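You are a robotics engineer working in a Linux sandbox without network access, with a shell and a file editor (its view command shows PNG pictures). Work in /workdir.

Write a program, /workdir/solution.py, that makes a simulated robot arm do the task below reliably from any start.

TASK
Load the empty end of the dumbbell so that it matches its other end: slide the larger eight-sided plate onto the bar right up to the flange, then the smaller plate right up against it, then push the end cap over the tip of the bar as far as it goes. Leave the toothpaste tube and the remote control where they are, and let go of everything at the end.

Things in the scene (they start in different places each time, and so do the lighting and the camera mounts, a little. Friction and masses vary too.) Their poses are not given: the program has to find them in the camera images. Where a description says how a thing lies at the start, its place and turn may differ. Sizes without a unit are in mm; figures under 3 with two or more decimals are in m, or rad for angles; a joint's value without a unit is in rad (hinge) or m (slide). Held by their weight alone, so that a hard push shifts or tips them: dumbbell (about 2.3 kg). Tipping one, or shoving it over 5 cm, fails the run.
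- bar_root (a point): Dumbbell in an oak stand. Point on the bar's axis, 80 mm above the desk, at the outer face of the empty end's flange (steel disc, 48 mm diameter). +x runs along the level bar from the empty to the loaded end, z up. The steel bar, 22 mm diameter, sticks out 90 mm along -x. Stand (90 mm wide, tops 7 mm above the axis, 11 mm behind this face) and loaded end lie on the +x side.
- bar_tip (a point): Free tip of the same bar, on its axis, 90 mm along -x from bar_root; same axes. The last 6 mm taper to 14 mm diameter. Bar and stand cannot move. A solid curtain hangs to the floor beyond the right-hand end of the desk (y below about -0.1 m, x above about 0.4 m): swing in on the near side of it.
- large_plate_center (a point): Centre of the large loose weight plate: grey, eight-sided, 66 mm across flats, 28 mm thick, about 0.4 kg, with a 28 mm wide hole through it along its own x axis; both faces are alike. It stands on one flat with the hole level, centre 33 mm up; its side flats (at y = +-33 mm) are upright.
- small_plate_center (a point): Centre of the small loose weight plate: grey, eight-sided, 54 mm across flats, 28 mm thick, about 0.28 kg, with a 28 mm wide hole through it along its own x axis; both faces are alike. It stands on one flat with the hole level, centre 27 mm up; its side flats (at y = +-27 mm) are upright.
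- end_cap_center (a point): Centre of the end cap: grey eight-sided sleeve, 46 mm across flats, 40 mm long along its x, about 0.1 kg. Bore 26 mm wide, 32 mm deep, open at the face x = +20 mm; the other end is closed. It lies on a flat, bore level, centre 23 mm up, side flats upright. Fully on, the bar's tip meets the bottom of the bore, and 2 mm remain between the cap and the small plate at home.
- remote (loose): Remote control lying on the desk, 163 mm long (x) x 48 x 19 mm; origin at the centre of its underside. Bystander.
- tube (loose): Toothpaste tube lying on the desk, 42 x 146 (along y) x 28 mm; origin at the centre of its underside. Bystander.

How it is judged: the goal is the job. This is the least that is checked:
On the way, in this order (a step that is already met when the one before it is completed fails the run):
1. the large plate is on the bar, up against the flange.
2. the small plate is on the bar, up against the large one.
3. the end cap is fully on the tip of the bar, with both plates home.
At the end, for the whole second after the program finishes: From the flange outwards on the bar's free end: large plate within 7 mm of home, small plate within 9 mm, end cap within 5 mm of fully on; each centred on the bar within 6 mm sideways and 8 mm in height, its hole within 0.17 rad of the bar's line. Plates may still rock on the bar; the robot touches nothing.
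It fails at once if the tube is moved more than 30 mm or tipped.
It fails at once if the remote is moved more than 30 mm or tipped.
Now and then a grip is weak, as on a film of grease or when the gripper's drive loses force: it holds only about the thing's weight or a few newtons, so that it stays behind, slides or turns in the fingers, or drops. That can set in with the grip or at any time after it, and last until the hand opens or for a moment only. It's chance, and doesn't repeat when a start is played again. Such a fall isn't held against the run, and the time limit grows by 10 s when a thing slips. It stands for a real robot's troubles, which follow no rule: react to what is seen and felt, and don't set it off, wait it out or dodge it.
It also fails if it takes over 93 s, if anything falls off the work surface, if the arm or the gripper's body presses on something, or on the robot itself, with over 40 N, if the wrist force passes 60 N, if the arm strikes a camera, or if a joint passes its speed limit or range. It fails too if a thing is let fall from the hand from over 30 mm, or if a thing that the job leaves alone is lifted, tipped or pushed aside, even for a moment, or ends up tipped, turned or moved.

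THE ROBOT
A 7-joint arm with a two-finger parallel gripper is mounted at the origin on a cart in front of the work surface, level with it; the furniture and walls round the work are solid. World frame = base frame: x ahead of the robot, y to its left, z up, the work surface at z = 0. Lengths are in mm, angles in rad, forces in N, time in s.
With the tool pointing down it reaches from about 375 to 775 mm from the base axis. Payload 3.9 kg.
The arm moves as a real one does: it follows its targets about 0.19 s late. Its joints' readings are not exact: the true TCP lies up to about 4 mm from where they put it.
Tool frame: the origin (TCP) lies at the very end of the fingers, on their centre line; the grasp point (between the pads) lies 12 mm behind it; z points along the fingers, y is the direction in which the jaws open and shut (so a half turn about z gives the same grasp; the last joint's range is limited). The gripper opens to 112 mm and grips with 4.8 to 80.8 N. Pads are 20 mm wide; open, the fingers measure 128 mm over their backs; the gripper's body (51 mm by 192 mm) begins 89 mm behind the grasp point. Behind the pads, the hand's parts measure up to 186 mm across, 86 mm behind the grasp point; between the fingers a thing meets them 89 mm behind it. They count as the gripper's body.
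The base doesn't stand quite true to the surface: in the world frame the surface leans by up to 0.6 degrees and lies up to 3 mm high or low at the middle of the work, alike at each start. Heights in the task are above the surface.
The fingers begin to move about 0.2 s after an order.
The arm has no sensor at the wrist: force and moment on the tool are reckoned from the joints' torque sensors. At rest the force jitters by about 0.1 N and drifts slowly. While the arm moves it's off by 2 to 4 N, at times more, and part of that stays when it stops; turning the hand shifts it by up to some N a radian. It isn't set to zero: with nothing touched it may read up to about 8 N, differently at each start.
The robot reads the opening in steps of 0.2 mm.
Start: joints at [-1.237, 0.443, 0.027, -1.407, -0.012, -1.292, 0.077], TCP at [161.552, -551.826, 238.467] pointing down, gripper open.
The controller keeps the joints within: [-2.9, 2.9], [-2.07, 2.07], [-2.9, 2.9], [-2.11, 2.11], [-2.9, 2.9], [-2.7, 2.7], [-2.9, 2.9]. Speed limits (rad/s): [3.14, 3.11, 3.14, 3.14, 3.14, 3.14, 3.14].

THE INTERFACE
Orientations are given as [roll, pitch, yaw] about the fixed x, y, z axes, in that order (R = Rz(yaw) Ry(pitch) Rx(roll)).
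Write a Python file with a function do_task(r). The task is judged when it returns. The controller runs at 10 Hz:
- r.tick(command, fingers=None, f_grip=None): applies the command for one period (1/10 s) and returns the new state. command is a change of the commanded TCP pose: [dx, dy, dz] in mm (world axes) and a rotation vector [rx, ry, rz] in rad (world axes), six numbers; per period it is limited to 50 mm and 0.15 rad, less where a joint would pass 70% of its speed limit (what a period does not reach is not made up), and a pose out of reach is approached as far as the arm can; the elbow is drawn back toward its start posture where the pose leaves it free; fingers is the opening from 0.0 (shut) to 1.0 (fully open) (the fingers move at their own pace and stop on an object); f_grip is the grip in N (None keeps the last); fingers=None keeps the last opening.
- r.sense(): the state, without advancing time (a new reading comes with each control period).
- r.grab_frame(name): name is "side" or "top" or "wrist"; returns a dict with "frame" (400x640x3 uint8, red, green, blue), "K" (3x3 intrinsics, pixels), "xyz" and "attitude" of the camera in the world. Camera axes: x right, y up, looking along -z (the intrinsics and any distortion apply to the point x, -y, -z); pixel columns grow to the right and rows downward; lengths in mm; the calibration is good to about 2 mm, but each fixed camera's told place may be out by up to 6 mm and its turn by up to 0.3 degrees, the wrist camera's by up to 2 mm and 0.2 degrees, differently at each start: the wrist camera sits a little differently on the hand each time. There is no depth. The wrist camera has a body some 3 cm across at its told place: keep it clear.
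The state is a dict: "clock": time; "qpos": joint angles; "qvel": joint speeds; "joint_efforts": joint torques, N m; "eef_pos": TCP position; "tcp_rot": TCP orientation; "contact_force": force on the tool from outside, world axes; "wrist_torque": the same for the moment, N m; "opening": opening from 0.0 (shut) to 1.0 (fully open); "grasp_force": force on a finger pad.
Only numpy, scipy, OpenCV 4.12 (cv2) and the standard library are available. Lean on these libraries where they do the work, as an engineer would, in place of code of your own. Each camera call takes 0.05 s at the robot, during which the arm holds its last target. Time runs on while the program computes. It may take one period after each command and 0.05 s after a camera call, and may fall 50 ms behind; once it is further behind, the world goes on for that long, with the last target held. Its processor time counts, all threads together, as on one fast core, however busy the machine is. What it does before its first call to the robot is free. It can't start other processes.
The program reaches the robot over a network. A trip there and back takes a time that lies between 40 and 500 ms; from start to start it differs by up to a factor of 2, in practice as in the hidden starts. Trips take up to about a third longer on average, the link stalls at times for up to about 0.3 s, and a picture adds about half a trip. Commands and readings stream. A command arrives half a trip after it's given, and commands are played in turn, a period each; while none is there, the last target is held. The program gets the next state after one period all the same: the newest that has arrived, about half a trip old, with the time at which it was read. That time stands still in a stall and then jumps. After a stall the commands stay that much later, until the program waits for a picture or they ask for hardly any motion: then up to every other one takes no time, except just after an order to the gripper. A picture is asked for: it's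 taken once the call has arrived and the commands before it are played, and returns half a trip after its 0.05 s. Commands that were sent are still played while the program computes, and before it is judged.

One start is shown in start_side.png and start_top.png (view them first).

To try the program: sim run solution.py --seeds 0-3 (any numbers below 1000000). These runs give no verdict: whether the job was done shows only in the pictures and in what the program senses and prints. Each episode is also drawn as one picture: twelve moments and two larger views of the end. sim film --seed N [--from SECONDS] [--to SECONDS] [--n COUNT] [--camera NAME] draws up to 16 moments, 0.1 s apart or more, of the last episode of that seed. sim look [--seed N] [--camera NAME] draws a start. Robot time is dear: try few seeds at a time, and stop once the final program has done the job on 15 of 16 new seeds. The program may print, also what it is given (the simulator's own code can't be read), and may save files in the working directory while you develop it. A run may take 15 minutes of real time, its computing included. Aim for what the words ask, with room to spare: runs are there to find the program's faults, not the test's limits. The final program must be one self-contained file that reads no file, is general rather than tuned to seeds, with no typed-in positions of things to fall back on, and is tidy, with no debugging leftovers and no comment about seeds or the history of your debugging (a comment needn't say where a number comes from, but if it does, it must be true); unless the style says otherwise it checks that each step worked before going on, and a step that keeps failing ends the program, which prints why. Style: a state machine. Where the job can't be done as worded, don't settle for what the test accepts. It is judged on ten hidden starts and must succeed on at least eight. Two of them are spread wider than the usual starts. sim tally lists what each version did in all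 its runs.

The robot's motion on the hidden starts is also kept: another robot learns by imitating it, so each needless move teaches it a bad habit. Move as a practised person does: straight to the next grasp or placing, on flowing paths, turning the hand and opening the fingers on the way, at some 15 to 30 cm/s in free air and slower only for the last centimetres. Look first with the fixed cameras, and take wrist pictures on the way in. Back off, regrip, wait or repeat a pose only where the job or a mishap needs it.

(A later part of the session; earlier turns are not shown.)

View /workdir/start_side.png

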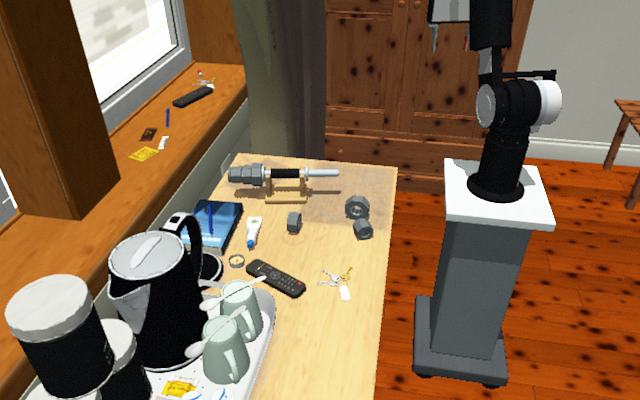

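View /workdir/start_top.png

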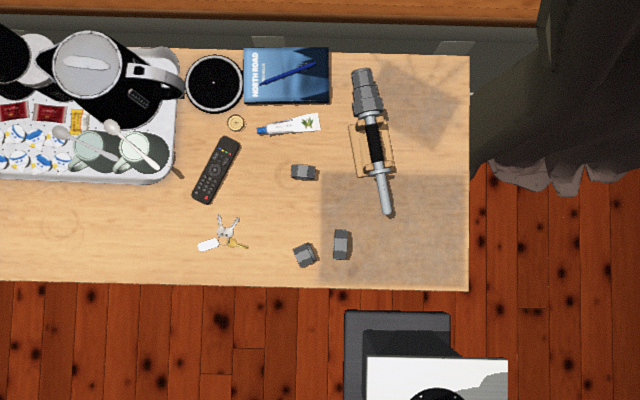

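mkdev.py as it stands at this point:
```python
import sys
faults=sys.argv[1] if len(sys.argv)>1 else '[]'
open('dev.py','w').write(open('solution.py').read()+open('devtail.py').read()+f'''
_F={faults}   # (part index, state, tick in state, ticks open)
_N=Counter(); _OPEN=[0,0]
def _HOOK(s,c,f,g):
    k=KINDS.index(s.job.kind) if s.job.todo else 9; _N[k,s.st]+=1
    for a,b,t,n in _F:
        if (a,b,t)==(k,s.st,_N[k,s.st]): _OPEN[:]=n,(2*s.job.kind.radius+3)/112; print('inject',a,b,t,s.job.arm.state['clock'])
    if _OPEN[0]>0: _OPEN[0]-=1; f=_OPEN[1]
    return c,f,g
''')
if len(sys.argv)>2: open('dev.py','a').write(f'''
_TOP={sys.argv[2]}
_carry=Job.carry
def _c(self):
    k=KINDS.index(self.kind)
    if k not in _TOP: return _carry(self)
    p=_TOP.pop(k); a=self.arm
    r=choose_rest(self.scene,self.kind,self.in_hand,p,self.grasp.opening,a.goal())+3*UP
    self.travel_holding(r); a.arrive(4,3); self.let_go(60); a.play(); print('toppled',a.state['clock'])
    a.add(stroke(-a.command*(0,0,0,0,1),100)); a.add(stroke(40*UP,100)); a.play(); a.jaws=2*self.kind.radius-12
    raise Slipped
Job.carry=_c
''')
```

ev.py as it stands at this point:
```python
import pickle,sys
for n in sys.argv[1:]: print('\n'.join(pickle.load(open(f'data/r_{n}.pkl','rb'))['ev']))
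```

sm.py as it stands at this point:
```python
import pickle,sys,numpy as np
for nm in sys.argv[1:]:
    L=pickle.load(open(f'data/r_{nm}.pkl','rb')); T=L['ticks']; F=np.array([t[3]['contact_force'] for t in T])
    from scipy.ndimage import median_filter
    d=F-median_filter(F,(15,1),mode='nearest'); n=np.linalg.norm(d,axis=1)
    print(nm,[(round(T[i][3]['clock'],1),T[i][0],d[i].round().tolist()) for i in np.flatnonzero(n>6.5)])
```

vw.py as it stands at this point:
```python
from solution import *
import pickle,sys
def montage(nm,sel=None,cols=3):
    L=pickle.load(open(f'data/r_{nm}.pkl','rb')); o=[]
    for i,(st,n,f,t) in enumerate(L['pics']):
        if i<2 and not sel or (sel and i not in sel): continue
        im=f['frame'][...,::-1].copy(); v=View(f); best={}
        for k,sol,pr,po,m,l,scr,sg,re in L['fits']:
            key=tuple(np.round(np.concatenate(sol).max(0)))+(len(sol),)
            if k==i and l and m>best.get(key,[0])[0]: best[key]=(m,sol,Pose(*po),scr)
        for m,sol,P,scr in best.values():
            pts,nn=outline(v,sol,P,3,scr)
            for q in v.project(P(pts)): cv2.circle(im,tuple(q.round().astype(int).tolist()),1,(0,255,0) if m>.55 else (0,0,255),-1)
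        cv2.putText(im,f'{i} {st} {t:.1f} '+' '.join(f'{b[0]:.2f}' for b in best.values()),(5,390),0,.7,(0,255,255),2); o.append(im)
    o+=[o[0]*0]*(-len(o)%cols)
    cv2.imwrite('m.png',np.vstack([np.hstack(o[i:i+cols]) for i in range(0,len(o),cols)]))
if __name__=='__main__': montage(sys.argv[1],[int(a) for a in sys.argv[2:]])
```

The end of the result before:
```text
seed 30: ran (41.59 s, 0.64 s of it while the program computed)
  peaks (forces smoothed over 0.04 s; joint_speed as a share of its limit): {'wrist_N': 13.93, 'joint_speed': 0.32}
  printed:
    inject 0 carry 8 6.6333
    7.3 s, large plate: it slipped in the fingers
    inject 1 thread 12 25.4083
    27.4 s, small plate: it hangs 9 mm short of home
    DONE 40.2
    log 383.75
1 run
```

```bash
cd /workdir && sim run solution.py --seeds 1000-1003
```

```text
seed 1000: ran (33.17 s, 0.26 s of it while the program computed)
  peaks (forces smoothed over 0.04 s; joint_speed as a share of its limit): {'wrist_N': 18.14, 'joint_speed': 0.5}
  printed:
    Both plates and the end cap are home.
seed 1001: ran (38.59 s, 0.33 s of it while the program computed)
  peaks (forces smoothed over 0.04 s; joint_speed as a share of its limit): {'wrist_N': 37.39, 'joint_speed': 0.37}
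  printed:
    19.8 s, small plate: the wrist camera does not show it on the bar
    Both plates and the end cap are home.
seed 1002: ran (28.61 s, 0.22 s of it while the program computed)
  peaks (forces smoothed over 0.04 s; joint_speed as a share of its limit): {'wrist_N': 7.19, 'joint_speed': 0.26}
  printed:
    Both plates and the end cap are home.
seed 1003: ran (31.27 s, 0.27 s of it while the program computed)
  peaks (forces smoothed over 0.04 s; joint_speed as a share of its limit): {'wrist_N': 8.84, 'joint_speed': 0.44}
  printed:
    Both plates and the end cap are home.
seed 1000 drawn, picture: /workdir/pics/film_38_1000.png
seed 1001 drawn, picture: /workdir/pics/film_38_1001.png
seed 1002 drawn, picture: /workdir/pics/film_38_1002.png
seed 1003 drawn, picture: /workdir/pics/film_38_1003.png
4 run
```

View /workdir/pics/film_38_1001.png

```bash
cd /workdir && sim film --seed 1001 --from 15 --to 27 --n 16
```

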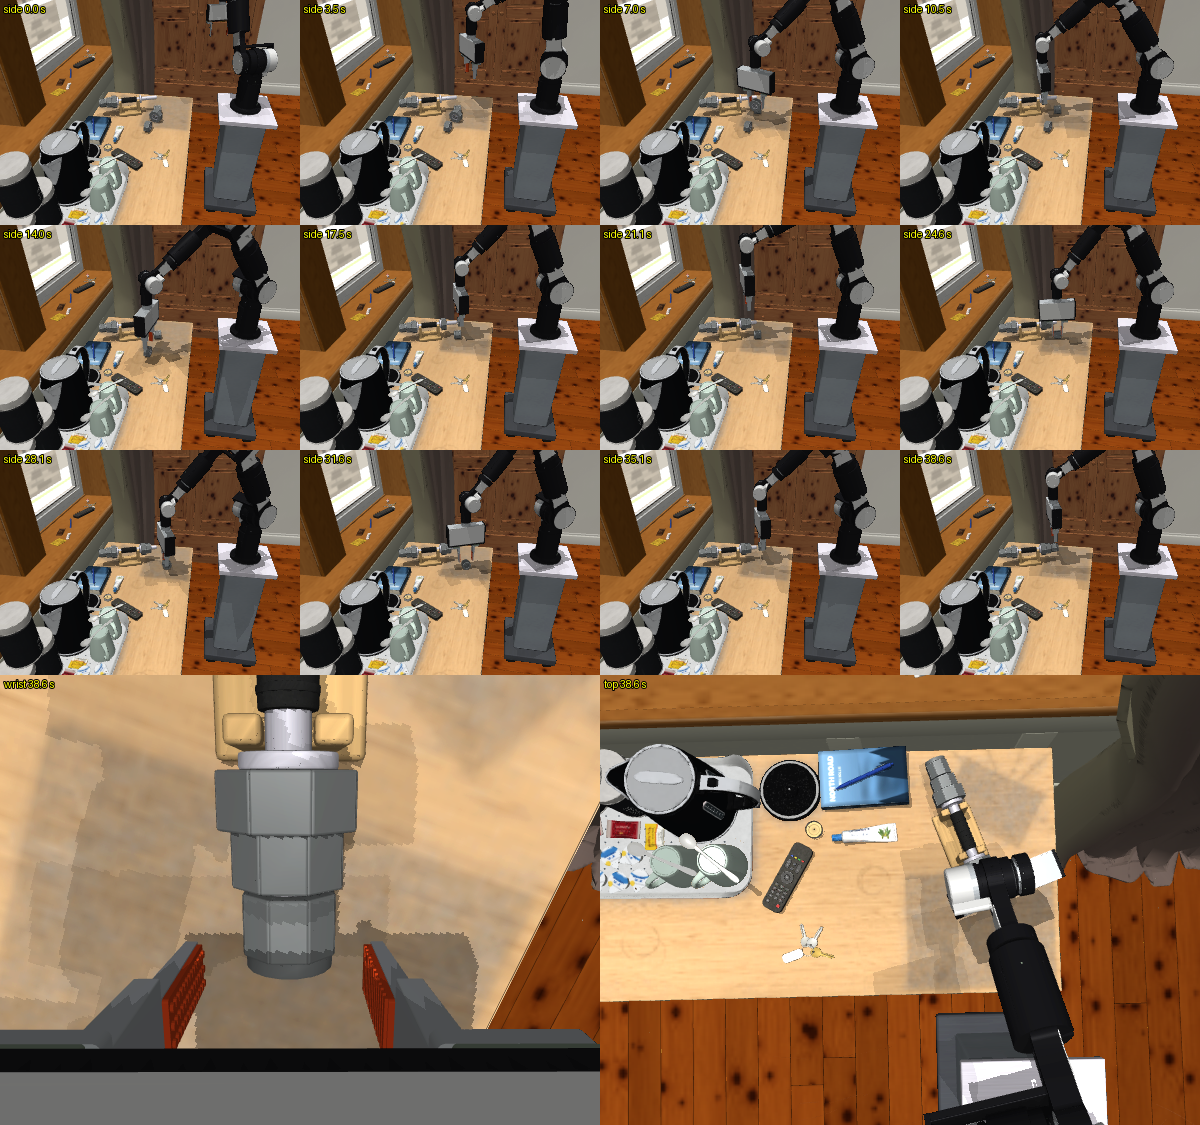

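```text
picture: /workdir/pics/part_1_1001.png
```

```bash
cd /workdir && python3 mkdev.py "[]" && sim run dev.py --seeds 1001-1001 | grep -v drawn; cat devtail.py | head -80
```

View /workdir/pics/part_1_1001.png

```text
seed 1001: ran (39.18 s, 0.62 s of it while the program computed)
  peaks (forces smoothed over 0.04 s; joint_speed as a share of its limit): {'wrist_N': 13.9, 'joint_speed': 0.37}
  printed:
    19.7 s, small plate: the wrist camera does not show it on the bar
    DONE 37.8
    log 421.34
1 run

import pickle as _pk, time as _tm, traceback as _tb
_LOG=dict(ticks=[],pics=[],fits=[],ev=[])
class _R:
    def __init__(s,r): s.r=r; s.job=None; s.st=''
    def sense(s): return s.r.sense()
    def tick(s,c,f=None,g=None):
        if _HOOK: c,f,g=_HOOK(s,c,f,g)
        st=s.r.tick(c,f,g); j=s.job
        ax=(j.on_axis(pose_at(*j.arm.command)),j.on_axis(j.arm.hand())) if s.st=='thread' else None
        _LOG['ticks'].append((s.st,j.arm.command.copy(),f,st,ax,j.scene.bar.yaw)); return st
    def grab_frame(s,n):
        f=s.r.grab_frame(n); _LOG['pics'].append((s.st,n,f,s.r.sense()['clock'])); return f
_HOOK=None
_fo=fit_outline
def fit_outline(view,solid,prior,sigma,reach,screens=()):
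    F=_fo(view,solid,prior,sigma,reach,screens)
    _LOG['fits'].append((len(_LOG['pics'])-1,solid,(prior.R,prior.p),(F.pose.R,F.pose.p),F.match,F.length,list(screens),sigma,reach)); return F
def do_task(r):
    R=_R(r); j=Job(R); R.job=j
    def wrapm(n,state):
        m=getattr(j,n)
        def w(*a,**kw):
            if state: R.st=n; _LOG['ev'].append(f"{j.arm.state['clock']:.1f} {n} {j.kind.name}")
            k=len(_LOG['fits']); out=m(*a,**kw)
            if not state and len(_LOG['fits'])>k:
                ms=[(round(float(f[4]),2),int(f[5])) for f in _LOG['fits'][k:]][:5]
                p={'measure_bar':lambda:j.scene.bar,'measure_loose':lambda:j.scene.loose.get(a[1]),'measure_held':lambda:j.in_hand,'measure_hung':lambda:j.scene.hung.get(j.kind)}[n]()
                _LOG['ev'].append(f"     {n} {a[1].name if n=='measure_loose' else ''} {out} {ms} "+(f"{p.p.round(1)} yaw {p.yaw:.3f} pitch {p.pitch:.3f} roll {np.arcsin(p.R[2,1]):.3f}" if p else '')+(f" bar {j.scene.bar.p.round(1)}" if n=='measure_hung' else ''))
            if n=='reach' and j.grasp: _LOG['ev'].append(f"     grasp {j.grasp.place.round(2)} open {j.grasp.opening} {j.grasp.loadable}")
            if n=='grip' and j.in_hand: _LOG['ev'].append(f"     in_hand {j.in_hand.p.round(1)} opening {j.arm.opening():.1f}")
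            return out
        setattr(j,n,w)
    for s in State:
        if s is not State.DONE: wrapm(s.name.lower(),True)
    for n in ('measure_bar','measure_loose','measure_held','measure_hung'): wrapm(n,False)
    try: j.run(); print('DONE',round(j.arm.state['clock'],1))
    except GaveUp as e: print('GAVEUP',e)
    except Exception: print(_tb.format_exc())
    finally:
        nm=f"{_LOG['pics'][1][2]['xyz'][0]:.2f}"
        print('log',nm); _pk.dump(_LOG,open(f'/workdir/data/r_{nm}.pkl','wb'))
        if _VERBOSE: print('\n'.join(_LOG['ev']))
_VERBOSE=False
```

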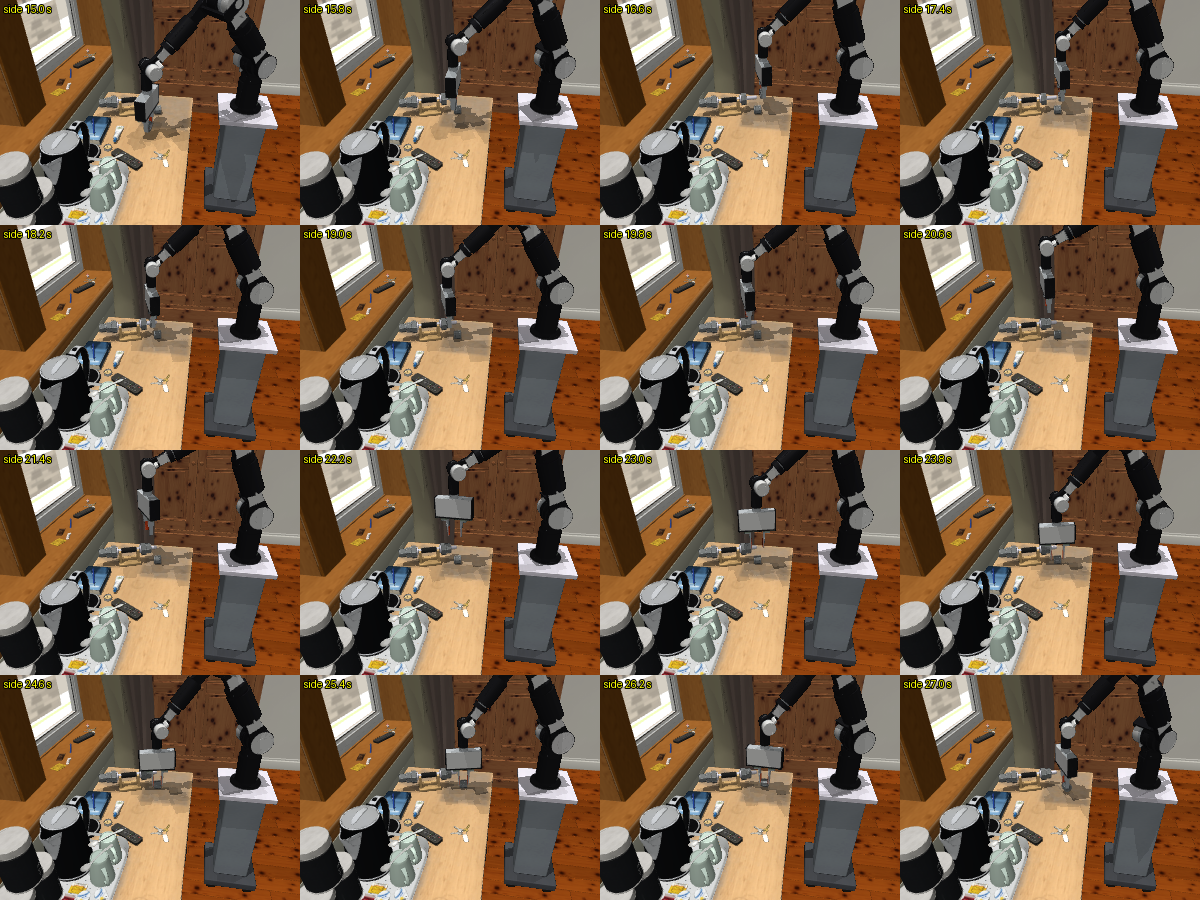

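```bash
cd /workdir && python3 ev.py 421.34; python3 sm.py 421.34; python3 vw.py 421.34
```

View /workdir/m.png

```text
0.0 survey large plate
2.3 reach large plate
     measure_loose large plate True [(0.98, 204)] [489.4 215.1  33. ] yaw 1.314 pitch -0.000 roll 0.000
     measure_loose small plate True [(0.95, 130)] [514.2 308.   27. ] yaw 2.966 pitch -0.000 roll 0.000
     measure_loose end cap False [(0.98, 108), (0.68, 99), (0.79, 110), (0.58, 104)] [492.5 137.2  23. ] yaw -2.932 pitch -0.000 roll 0.000
     grasp [489.24 214.59  32.     1.31   0.  ] open 84.0 True
4.8 grip large plate
     in_hand [ 1.9 -0.  -0.2] opening 65.8
6.1 carry large plate
     measure_held  True [(0.89, 152)] [ 2.6 -1.6  0.1] yaw 0.000 pitch -0.011 roll -0.001
     measure_bar  True [(0.99, 175)] [586.4 126.2  79.4] yaw 0.359 pitch -0.000 roll 0.000
8.1 thread large plate
10.7 release large plate
     measure_hung  True [(0.83, 130)] [-14.3  -0.8  -2.5] yaw -0.007 pitch -0.010 roll -0.051 bar [586.7 126.3  79.4]
11.7 reach small plate
     measure_loose small plate True [(0.97, 176)] [511.8 307.   26.4] yaw 2.973 pitch -0.000 roll 0.000
     measure_loose end cap True [(0.94, 219), (0.27, 219), (0.73, 216), (0.3, 218)] [492.6 136.4  22.4] yaw -2.911 pitch -0.000 roll 0.000
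     grasp [ 5.1085e+02  3.0720e+02  2.5390e+01 -1.7000e-01  0.0000e+00] open 72.0 True
13.4 grip small plate
     in_hand [ 0.8  0.  -0.1] opening 53.8
14.8 carry small plate
     measure_held  True [(0.91, 137)] [ 1.5 -1.5  0.6] yaw 0.008 pitch -0.013 roll -0.000
     measure_bar  True [(0.99, 138)] [586.9 126.3  79.5] yaw 0.359 pitch -0.000 roll 0.000
16.7 thread small plate
18.8 release small plate
     measure_hung  False [(0.62, 82), (0.62, 82), (0.38, 86), (0.6, 85), (0.36, 93)]  bar [587.2 126.4  79.5]
19.7 search small plate
     measure_hung  True [(0.7, 82), (0.7, 82), (0.7, 82), (0.43, 90), (0.68, 84)] [-42.7  -0.7  -3.2] yaw 0.000 pitch 0.007 roll 0.018 bar [586.9 126.3  79.5]
20.6 reach end cap
     measure_loose end cap True [(0.96, 172), (0.5, 170), (0.78, 174), (0.5, 170)] [493.7 138.   22.5] yaw -2.910 pitch -0.000 roll 0.000
     grasp [491.36 147.7   34.01   1.8    0.  ] open 58.0 False
22.8 grip end cap
     in_hand [ -9.5  -0.  -12.7] opening 39.8
24.5 set_down end cap
28.9 reach end cap
     measure_loose end cap True [(0.89, 174), (0.55, 174), (0.67, 170), (0.5, 172)] [433.2 175.4  22.5] yaw 1.961 pitch -0.000 roll 0.000
     grasp [432.81 176.33  21.51   1.96   0.  ] open 64.0 True
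31.0 grip end cap
     in_hand [-0.6 -0.  -0.1] opening 46.4
32.7 carry end cap
     measure_held  True [(0.93, 127)] [-0.7 -1.5 -1.3] yaw 0.002 pitch -0.003 roll -0.001
     measure_bar  True [(0.99, 90)] [587.5 126.4  79.3] yaw 0.366 pitch -0.000 roll 0.000
34.8 thread end cap
36.7 release end cap
     measure_hung  True [(0.98, 121)] [-79.2  -0.6  -2.2] yaw -0.008 pitch -0.011 roll -0.027 bar [587.5 126.4  79.3]
421.34 [(14.9, 'carry', [-2.0, -1.0, 9.0]), (15.0, 'carry', [-4.0, -1.0, 14.0]), (36.9, 'release', [-6.0, -2.0, 1.0])]
```

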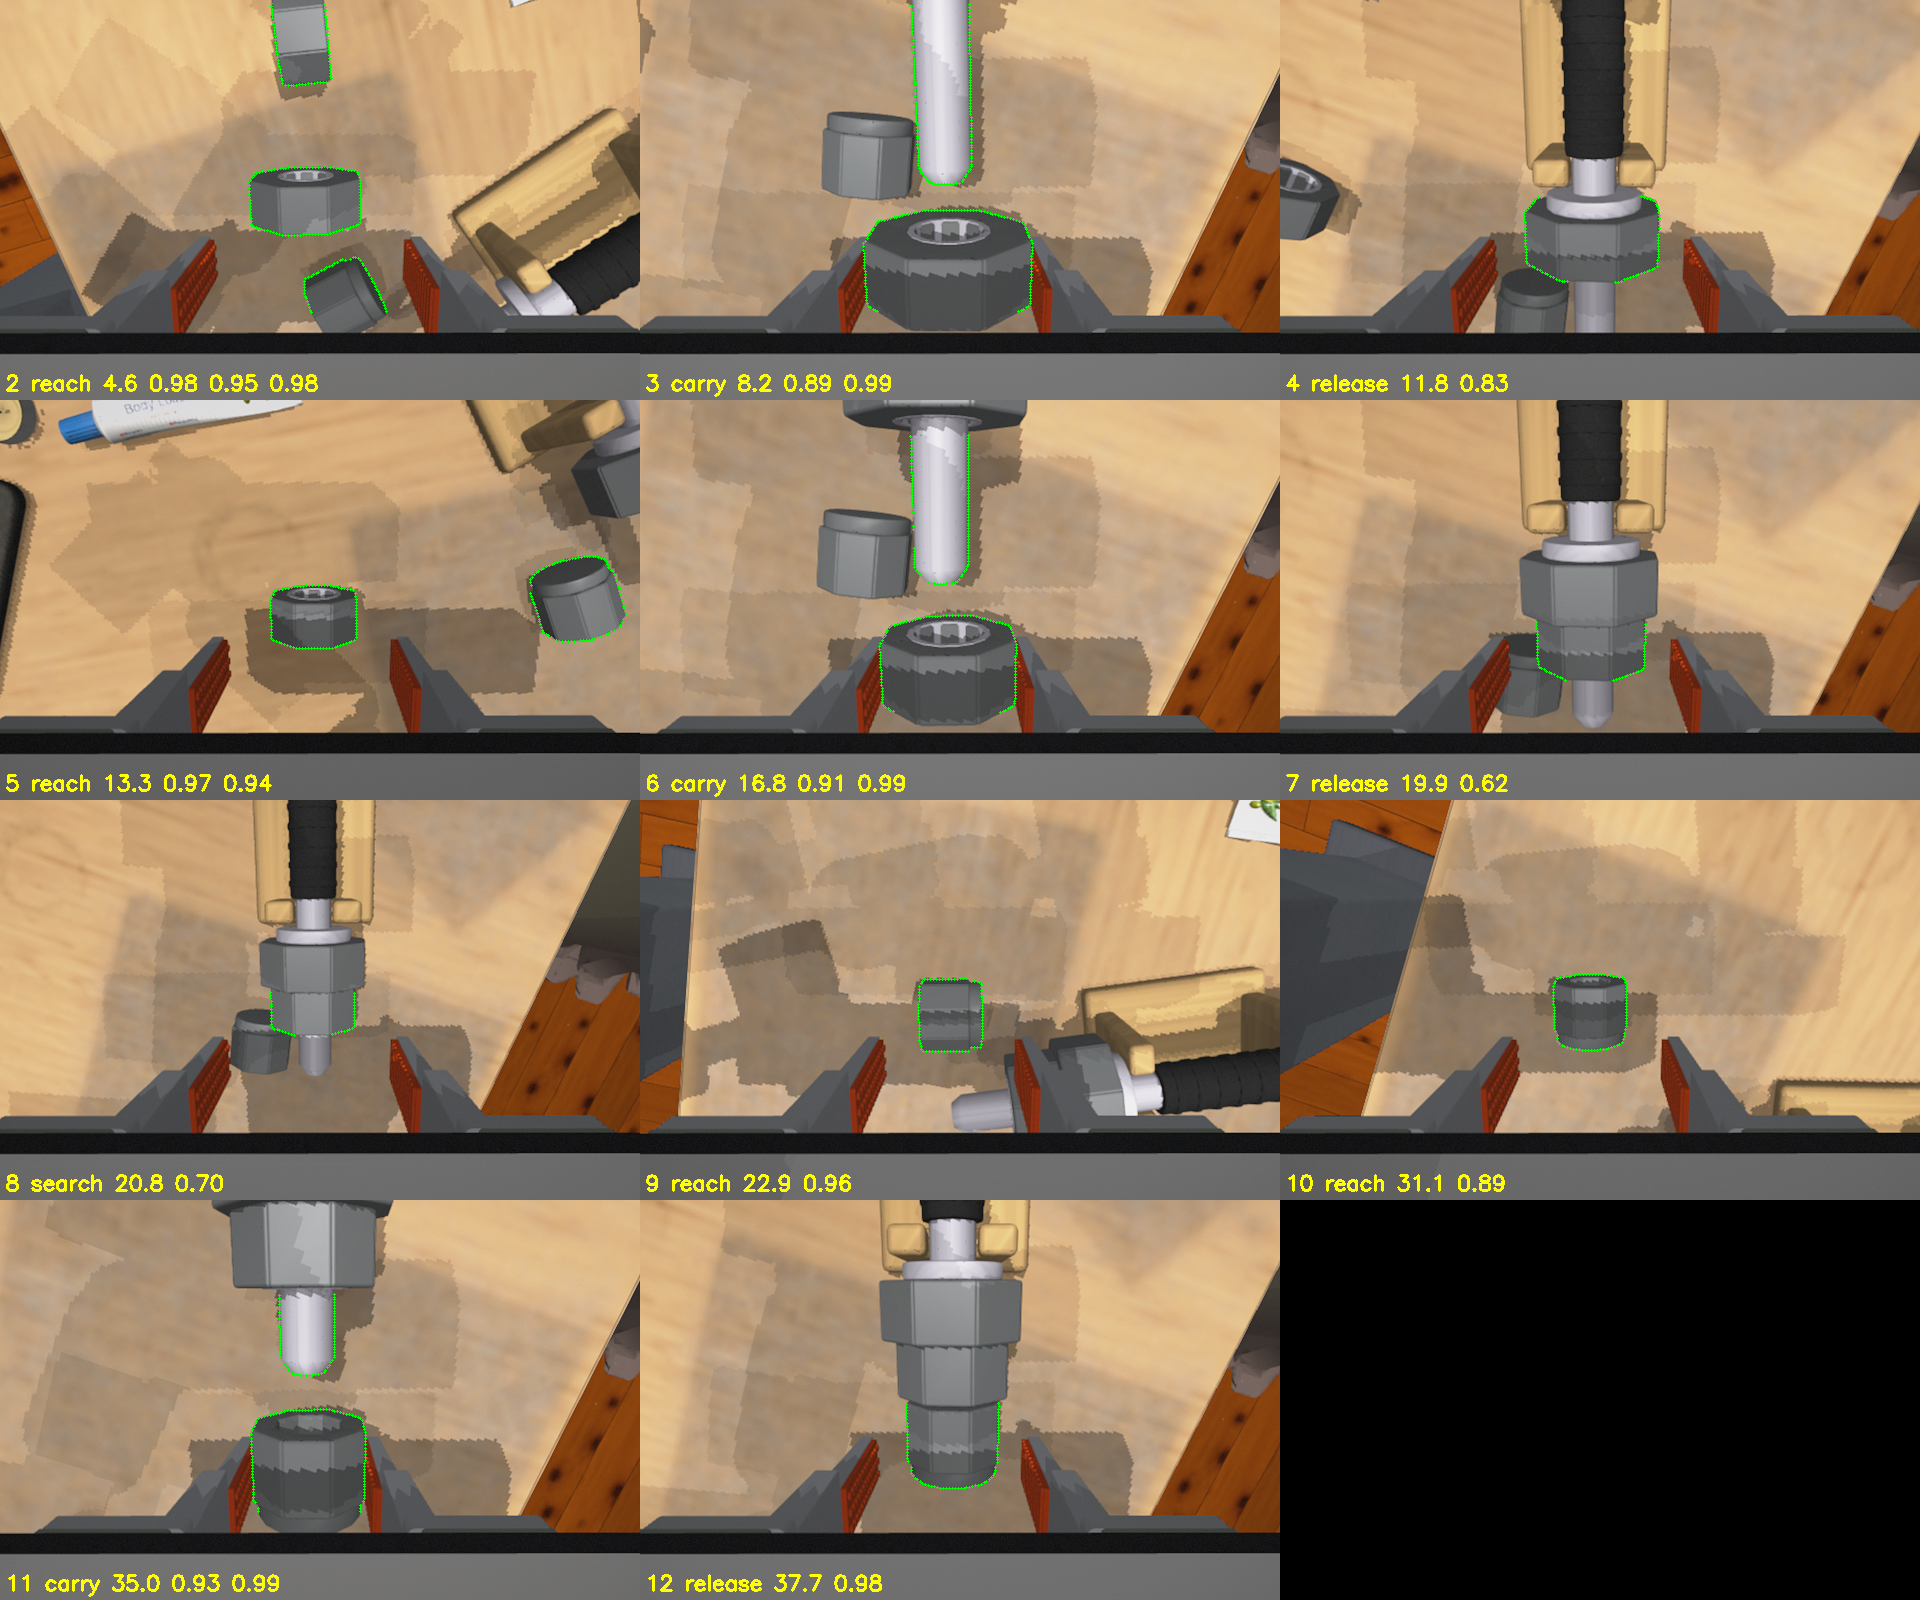

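```bash
cd /workdir && cat tk.py; python3 tk.py 421.34 13.6 15.4; echo; python3 tk.py 421.34 23.2 25.2; echo; python3 tk.py 421.34 27.0 29.0; echo; python3 tk.py 421.34 31.4 33.2
```

```text
import pickle,sys,numpy as np
from u import Rm
L=pickle.load(open(f'data/r_{sys.argv[1]}.pkl','rb')); a,b=float(sys.argv[2]),float(sys.argv[3])
np.set_printoptions(suppress=True,linewidth=200,formatter={'float':lambda x:f'{x:6.1f}'})
for st,c,f,s,ax,by in L['ticks']:
    if a<=s['clock']<=b and (len(sys.argv)<5 or st in sys.argv[4:]):
        R=Rm([0,0,by]); g=s['eef_pos']+Rm(s['tcp_rot'])@[0,0,-12]
        print(f"{s['clock']:5.2f} {st[:6]:6}",c[:3],f'{c[3]:.2f} {c[4]:.2f} err',R.T@(g-c[:3]),'F',R.T@s['contact_force'],f"{f*112:.0f} {s['opening']*112:.1f} {s['grasp_force']:.0f}",*(ax[1:] if ax else ''))
13.62 grip   [ 510.8  307.2   87.8] -0.17 0.00 err [   1.7   -0.9   18.6] F [  -2.9    1.4    0.8] 72 72.0 0
13.72 grip   [ 510.8  307.2   75.7] -0.17 0.00 err [   0.4    0.9   23.6] F [  -4.3    0.6   -0.9] 72 72.0 0
13.82 grip   [ 510.8  307.2   63.2] -0.17 0.00 err [  -0.2    2.4   27.8] F [  -2.1    0.7    1.5] 72 72.0 0
13.93 grip   [ 510.8  307.2   50.7] -0.17 0.00 err [  -0.5    3.1   28.3] F [  -2.6    0.3    1.2] 72 72.0 0
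14.02 grip   [ 510.8  307.2   38.6] -0.17 0.00 err [  -0.5    2.4   29.3] F [  -4.4    1.6    1.0] 72 72.0 0
14.12 grip   [ 510.8  307.2   29.8] -0.17 0.00 err [  -0.3    1.2   24.8] F [  -3.5    1.7   -0.7] 72 72.0 0
14.22 grip   [ 510.8  307.2   25.9] -0.17 0.00 err [  -0.4    0.3   17.2] F [  -4.4    2.4    0.6] 72 72.0 0
14.32 grip   [ 510.8  307.2   25.4] -0.17 0.00 err [  -0.5   -0.1    8.7] F [  -3.6    1.3    1.2] 72 72.0 0
14.43 grip   [ 510.8  307.2   25.5] -0.17 0.00 err [  -0.5   -0.3    3.4] F [  -4.1    2.3    1.1] 42 72.0 0
14.53 grip   [ 510.8  307.2   26.2] -0.17 0.00 err [  -0.2   -0.4    0.9] F [  -3.8    1.8    1.3] 42 72.0 0
14.62 grip   [ 510.8  307.2   27.1] -0.17 0.00 err [  -0.1   -0.3   -0.4] F [  -3.7    2.1    1.8] 42 69.4 0
14.72 grip   [ 510.8  307.2   27.8] -0.17 0.00 err [  -0.1   -0.3   -1.3] F [  -2.5    2.7    1.5] 42 57.5 0
14.82 grip   [ 510.8  307.2   27.9] -0.17 0.00 err [   0.0   -0.3   -1.4] F [  -4.9    2.1    5.4] 42 53.8 45
14.93 carry  [ 510.8  307.2   28.6] -0.17 0.00 err [   0.1   -0.3   -2.1] F [  -5.9    2.0   10.4] 42 53.8 45
15.03 carry  [ 510.7  306.2   33.9] -0.17 0.00 err [   0.8    0.5   -7.5] F [  -7.2    2.2   15.3] 42 53.8 45
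15.12 carry  [ 509.2  298.5   46.0] -0.15 0.00 err [   4.9    7.2  -19.5] F [  -2.8    1.7   -1.1] 42 53.8 45
15.22 carry  [ 505.9  281.2   62.7] -0.11 0.00 err [  11.2   20.4  -32.6] F [  -2.8    2.6   -2.0] 42 53.8 45
15.32 carry  [ 501.3  257.1   80.2] -0.05 0.00 err [  20.6   35.9  -39.9] F [  -1.6    2.8   -1.8] 42 53.8 45

23.25 grip   [ 491.4  147.7   95.7] 1.80 0.00 err [  -0.3   -1.6   18.8] F [  -4.9   -3.4    1.1] 58 58.0 0
23.36 grip   [ 491.4  147.7   83.8] 1.80 0.00 err [   0.1   -1.3   23.3] F [  -2.4   -3.1    1.5] 58 58.0 0
23.46 grip   [ 491.4  147.7   71.5] 1.80 0.00 err [   0.2   -0.8   26.6] F [  -4.1   -3.6    1.0] 58 58.0 0
23.56 grip   [ 491.4  147.7   59.1] 1.80 0.00 err [   0.2   -0.6   27.9] F [  -2.9   -4.2    0.6] 58 58.0 0
23.65 grip   [ 491.4  147.7   47.2] 1.80 0.00 err [   0.1   -0.5   28.9] F [  -4.6   -4.2    0.5] 58 58.0 0
23.76 grip   [ 491.4  147.7   38.4] 1.80 0.00 err [   0.0   -0.4   24.6] F [  -3.9   -3.6    1.7] 58 58.0 0
23.85 grip   [ 491.4  147.7   34.5] 1.80 0.00 err [  -0.2   -0.4   18.0] F [  -3.5   -4.5   -0.4] 58 58.0 0
23.96 grip   [ 491.4  147.7   34.0] 1.80 0.00 err [  -0.5   -0.3    8.6] F [  -4.0   -3.3    1.5] 58 58.0 0
24.05 grip   [ 491.4  147.7   34.1] 1.80 0.00 err [  -0.5   -0.3    3.7] F [  -3.3   -3.7   -0.3] 28 58.0 0
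24.16 grip   [ 491.4  147.7   34.8] 1.80 0.00 err [  -0.4   -0.3    0.9] F [  -3.0   -4.2    0.2] 28 58.0 0
24.26 grip   [ 491.4  147.7   35.7] 1.80 0.00 err [  -0.7   -0.4   -0.6] F [  -2.8   -4.3    0.2] 28 54.5 0
24.36 grip   [ 491.4  147.7   36.4] 1.80 0.00 err [  -1.2   -0.3   -1.3] F [  -3.1   -4.5    0.2] 28 43.6 0
24.46 grip   [ 491.4  147.7   36.5] 1.80 0.00 err [  -1.8   -0.3   -1.3] F [  -3.0   -4.4   -0.5] 28 39.8 45
24.55 set_do [ 491.2  147.6   36.5] 1.80 0.00 err [  -1.3   -0.3   -0.9] F [  -3.2   -4.4   -0.8] 28 39.8 45
24.66 set_do [ 489.5  147.0   36.6] 1.80 0.00 err [   1.9   -0.3   -0.1] F [  -3.3   -4.7   -1.2] 28 39.8 45
24.75 set_do [ 485.8  145.6   36.7] 1.80 0.00 err [   5.5   -0.3    0.1] F [  -4.0   -3.8   -1.4] 28 39.8 45
24.86 set_do [ 480.6  143.7   36.8] 1.80 0.00 err [  10.4   -0.3    0.1] F [  -3.6   -3.7   -1.2] 28 39.8 45
24.95 set_do [ 475.2  141.6   36.9] 1.80 0.00 err [  12.4   -0.3   -1.3] F [  -2.9   -3.2   -2.6] 28 39.8 45
25.05 set_do [ 469.8  139.6   37.1] 1.80 0.00 err [  13.1   -0.4   -2.0] F [  -2.9   -3.6   -2.4] 28 39.8 45
25.16 set_do [ 464.5  137.6   37.2] 1.80 0.00 err [  11.7   -0.4   -1.7] F [  -3.0   -3.8   -0.4] 28 39.8 45

27.05 set_do [ 440.0  179.8   49.1] 0.39 0.00 err [  -0.1   -6.4    6.0] F [  -5.6   -0.7   -0.8] 28 39.8 45
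27.15 set_do [ 440.0  180.0   40.9] 0.39 0.00 err [   0.2   -3.3   13.9] F [  -5.2    0.2   -0.7] 28 39.8 45
27.26 set_do [ 440.0  180.0   39.2] 0.39 0.00 err [  -0.6   -0.9   13.3] F [  -4.2    0.1   -1.8] 28 39.8 45
27.36 set_do [ 440.0  180.0   39.2] 0.39 0.00 err [   0.3   -0.8    9.4] F [  -4.0    0.5   -1.4] 28 39.8 45
27.45 set_do [ 440.0  180.0   39.2] 0.39 0.00 err [   1.3   -0.7    6.3] F [  -3.7    0.1   -0.6] 28 39.8 45
27.56 set_do [ 440.0  180.0   39.2] 0.39 0.00 err [   1.9    1.8    3.7] F [  -4.2   -1.0   -0.4] 28 39.8 45
27.66 set_do [ 440.0  180.0   39.2] 0.39 0.00 err [   1.2    1.9    2.2] F [  -4.6   -0.3    0.4] 28 39.8 45
27.76 set_do [ 440.0  180.0   39.2] 0.39 0.00 err [   0.5    0.8    1.2] F [  -4.1    0.4   -0.8] 28 39.8 45
27.86 set_do [ 440.0  180.0   38.0] 0.39 0.00 err [  -0.1    0.1    1.6] F [  -4.6    0.8   -0.9] 28 39.8 45
27.96 set_do [ 440.0  180.0   36.8] 0.39 0.00 err [  -0.4   -0.3    2.0] F [  -4.8    0.1   -1.5] 28 39.8 45
28.06 set_do [ 440.0  180.0   36.8] 0.39 0.00 err [  -0.4   -0.4    1.1] F [  -4.9    0.3   -1.2] 58 39.8 45
28.16 set_do [ 440.0  180.0   36.8] 0.39 0.00 err [  -0.5   -0.5    0.3] F [  -5.1   -0.2   -1.0] 58 39.8 45
28.25 set_do [ 440.0  180.0   36.8] 0.39 0.00 err [  -0.7   -0.6   -0.3] F [  -4.6   -0.6   -0.0] 58 42.4 0
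28.36 set_do [ 440.0  180.0   36.8] 0.39 0.00 err [  -0.9   -0.7   -1.0] F [  -4.5   -0.3    0.0] 58 54.0 0
28.46 set_do [ 440.0  180.0   37.6] 0.39 0.00 err [  -1.0   -0.6   -2.0] F [  -4.6   -0.3   -0.5] 58 57.5 0
28.56 set_do [ 440.0  180.0   44.0] 0.39 0.00 err [  -0.7   -0.5   -7.5] F [  -5.2   -1.0   -0.2] 58 58.0 0
28.66 set_do [ 440.0  180.0   57.5] 0.39 0.00 err [   0.5   -0.6  -18.9] F [  -4.1   -0.2   -0.1] 58 58.0 0
28.76 set_do [ 440.0  180.0   74.3] 0.39 0.00 err [  -1.4   -0.9  -30.5] F [  -3.1   -1.1   -0.4] 58 58.0 0
28.86 set_do [ 440.0  180.0   91.2] 0.39 0.00 err [  -2.9   -0.6  -36.8] F [  -3.8   -0.1   -1.3] 58 58.0 0
28.95 set_do [ 440.0  180.0  104.7] 0.39 0.00 err [  -1.5   -0.3  -36.5] F [  -4.8   -0.8   -0.0] 58 58.0 0

31.43 grip   [ 432.8  176.3   86.5] 1.96 0.00 err [  -0.5   -0.2   18.7] F [  -4.5   -3.9    0.4] 64 63.9 0
31.53 grip   [ 432.8  176.3   73.9] 1.96 0.00 err [  -0.0   -0.4   24.2] F [  -2.6   -3.4   -1.2] 64 63.9 0
31.63 grip   [ 432.8  176.3   60.8] 1.96 0.00 err [   0.2   -0.4   28.0] F [  -2.0   -2.8    0.3] 64 63.9 0
31.73 grip   [ 432.8  176.3   47.7] 1.96 0.00 err [   0.2   -0.3   29.6] F [  -3.8   -3.0    0.7] 64 63.9 0
31.83 grip   [ 432.8  176.3   35.1] 1.96 0.00 err [   0.1   -0.3   29.6] F [  -3.4   -4.2    0.3] 64 63.9 0
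31.93 grip   [ 432.8  176.3   26.0] 1.96 0.00 err [  -0.1   -0.3   25.8] F [  -2.5   -3.6   -0.8] 64 63.9 0
32.03 grip   [ 432.8  176.3   22.0] 1.96 0.00 err [  -0.7   -0.3   19.3] F [  -4.5   -3.2    0.1] 64 63.9 0
32.13 grip   [ 432.8  176.3   21.5] 1.96 0.00 err [  -0.2   -0.3   12.5] F [  -2.8   -3.4   -0.1] 64 63.9 0
32.23 grip   [ 432.8  176.3   21.5] 1.96 0.00 err [  -0.2   -0.3    6.4] F [  -3.1   -1.7    1.2] 64 63.9 0
32.33 grip   [ 432.8  176.3   21.6] 1.96 0.00 err [  -0.3   -0.4    2.8] F [  -3.0   -1.2    0.6] 34 63.9 0
32.43 grip   [ 432.8  176.3   22.3] 1.96 0.00 err [  -0.2   -0.4    0.6] F [  -3.9   -2.4    2.0] 34 63.9 0
32.53 grip   [ 432.8  176.3   23.2] 1.96 0.00 err [  -0.4   -0.4   -0.8] F [  -4.0   -2.2    2.0] 34 63.9 0
32.63 grip   [ 432.8  176.3   23.9] 1.96 0.00 err [  -0.6   -0.4   -1.4] F [  -4.3   -1.8    1.6] 34 57.3 0
32.73 grip   [ 432.8  176.3   24.0] 1.96 0.00 err [  -0.9   -0.5   -1.4] F [  -5.5   -2.1    2.3] 34 46.4 0
32.83 carry  [ 432.8  176.3   24.9] 1.96 0.00 err [  -1.2   -0.4   -2.2] F [  -3.7   -2.0    0.6] 34 45.7 45
32.93 carry  [ 432.9  176.1   31.6] 1.96 0.00 err [  -1.6   -0.3   -8.7] F [  -3.2   -2.5    0.6] 34 45.7 45
33.03 carry  [ 433.6  173.8   44.6] 1.92 0.00 err [  -1.3    2.2  -21.1] F [  -2.6   -3.0   -0.3] 34 45.7 45
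33.12 carry  [ 435.3  168.7   59.0] 1.83 0.00 err [  -1.8    7.4  -34.3] F [  -3.6   -3.1   -2.0] 34 45.7 45
```

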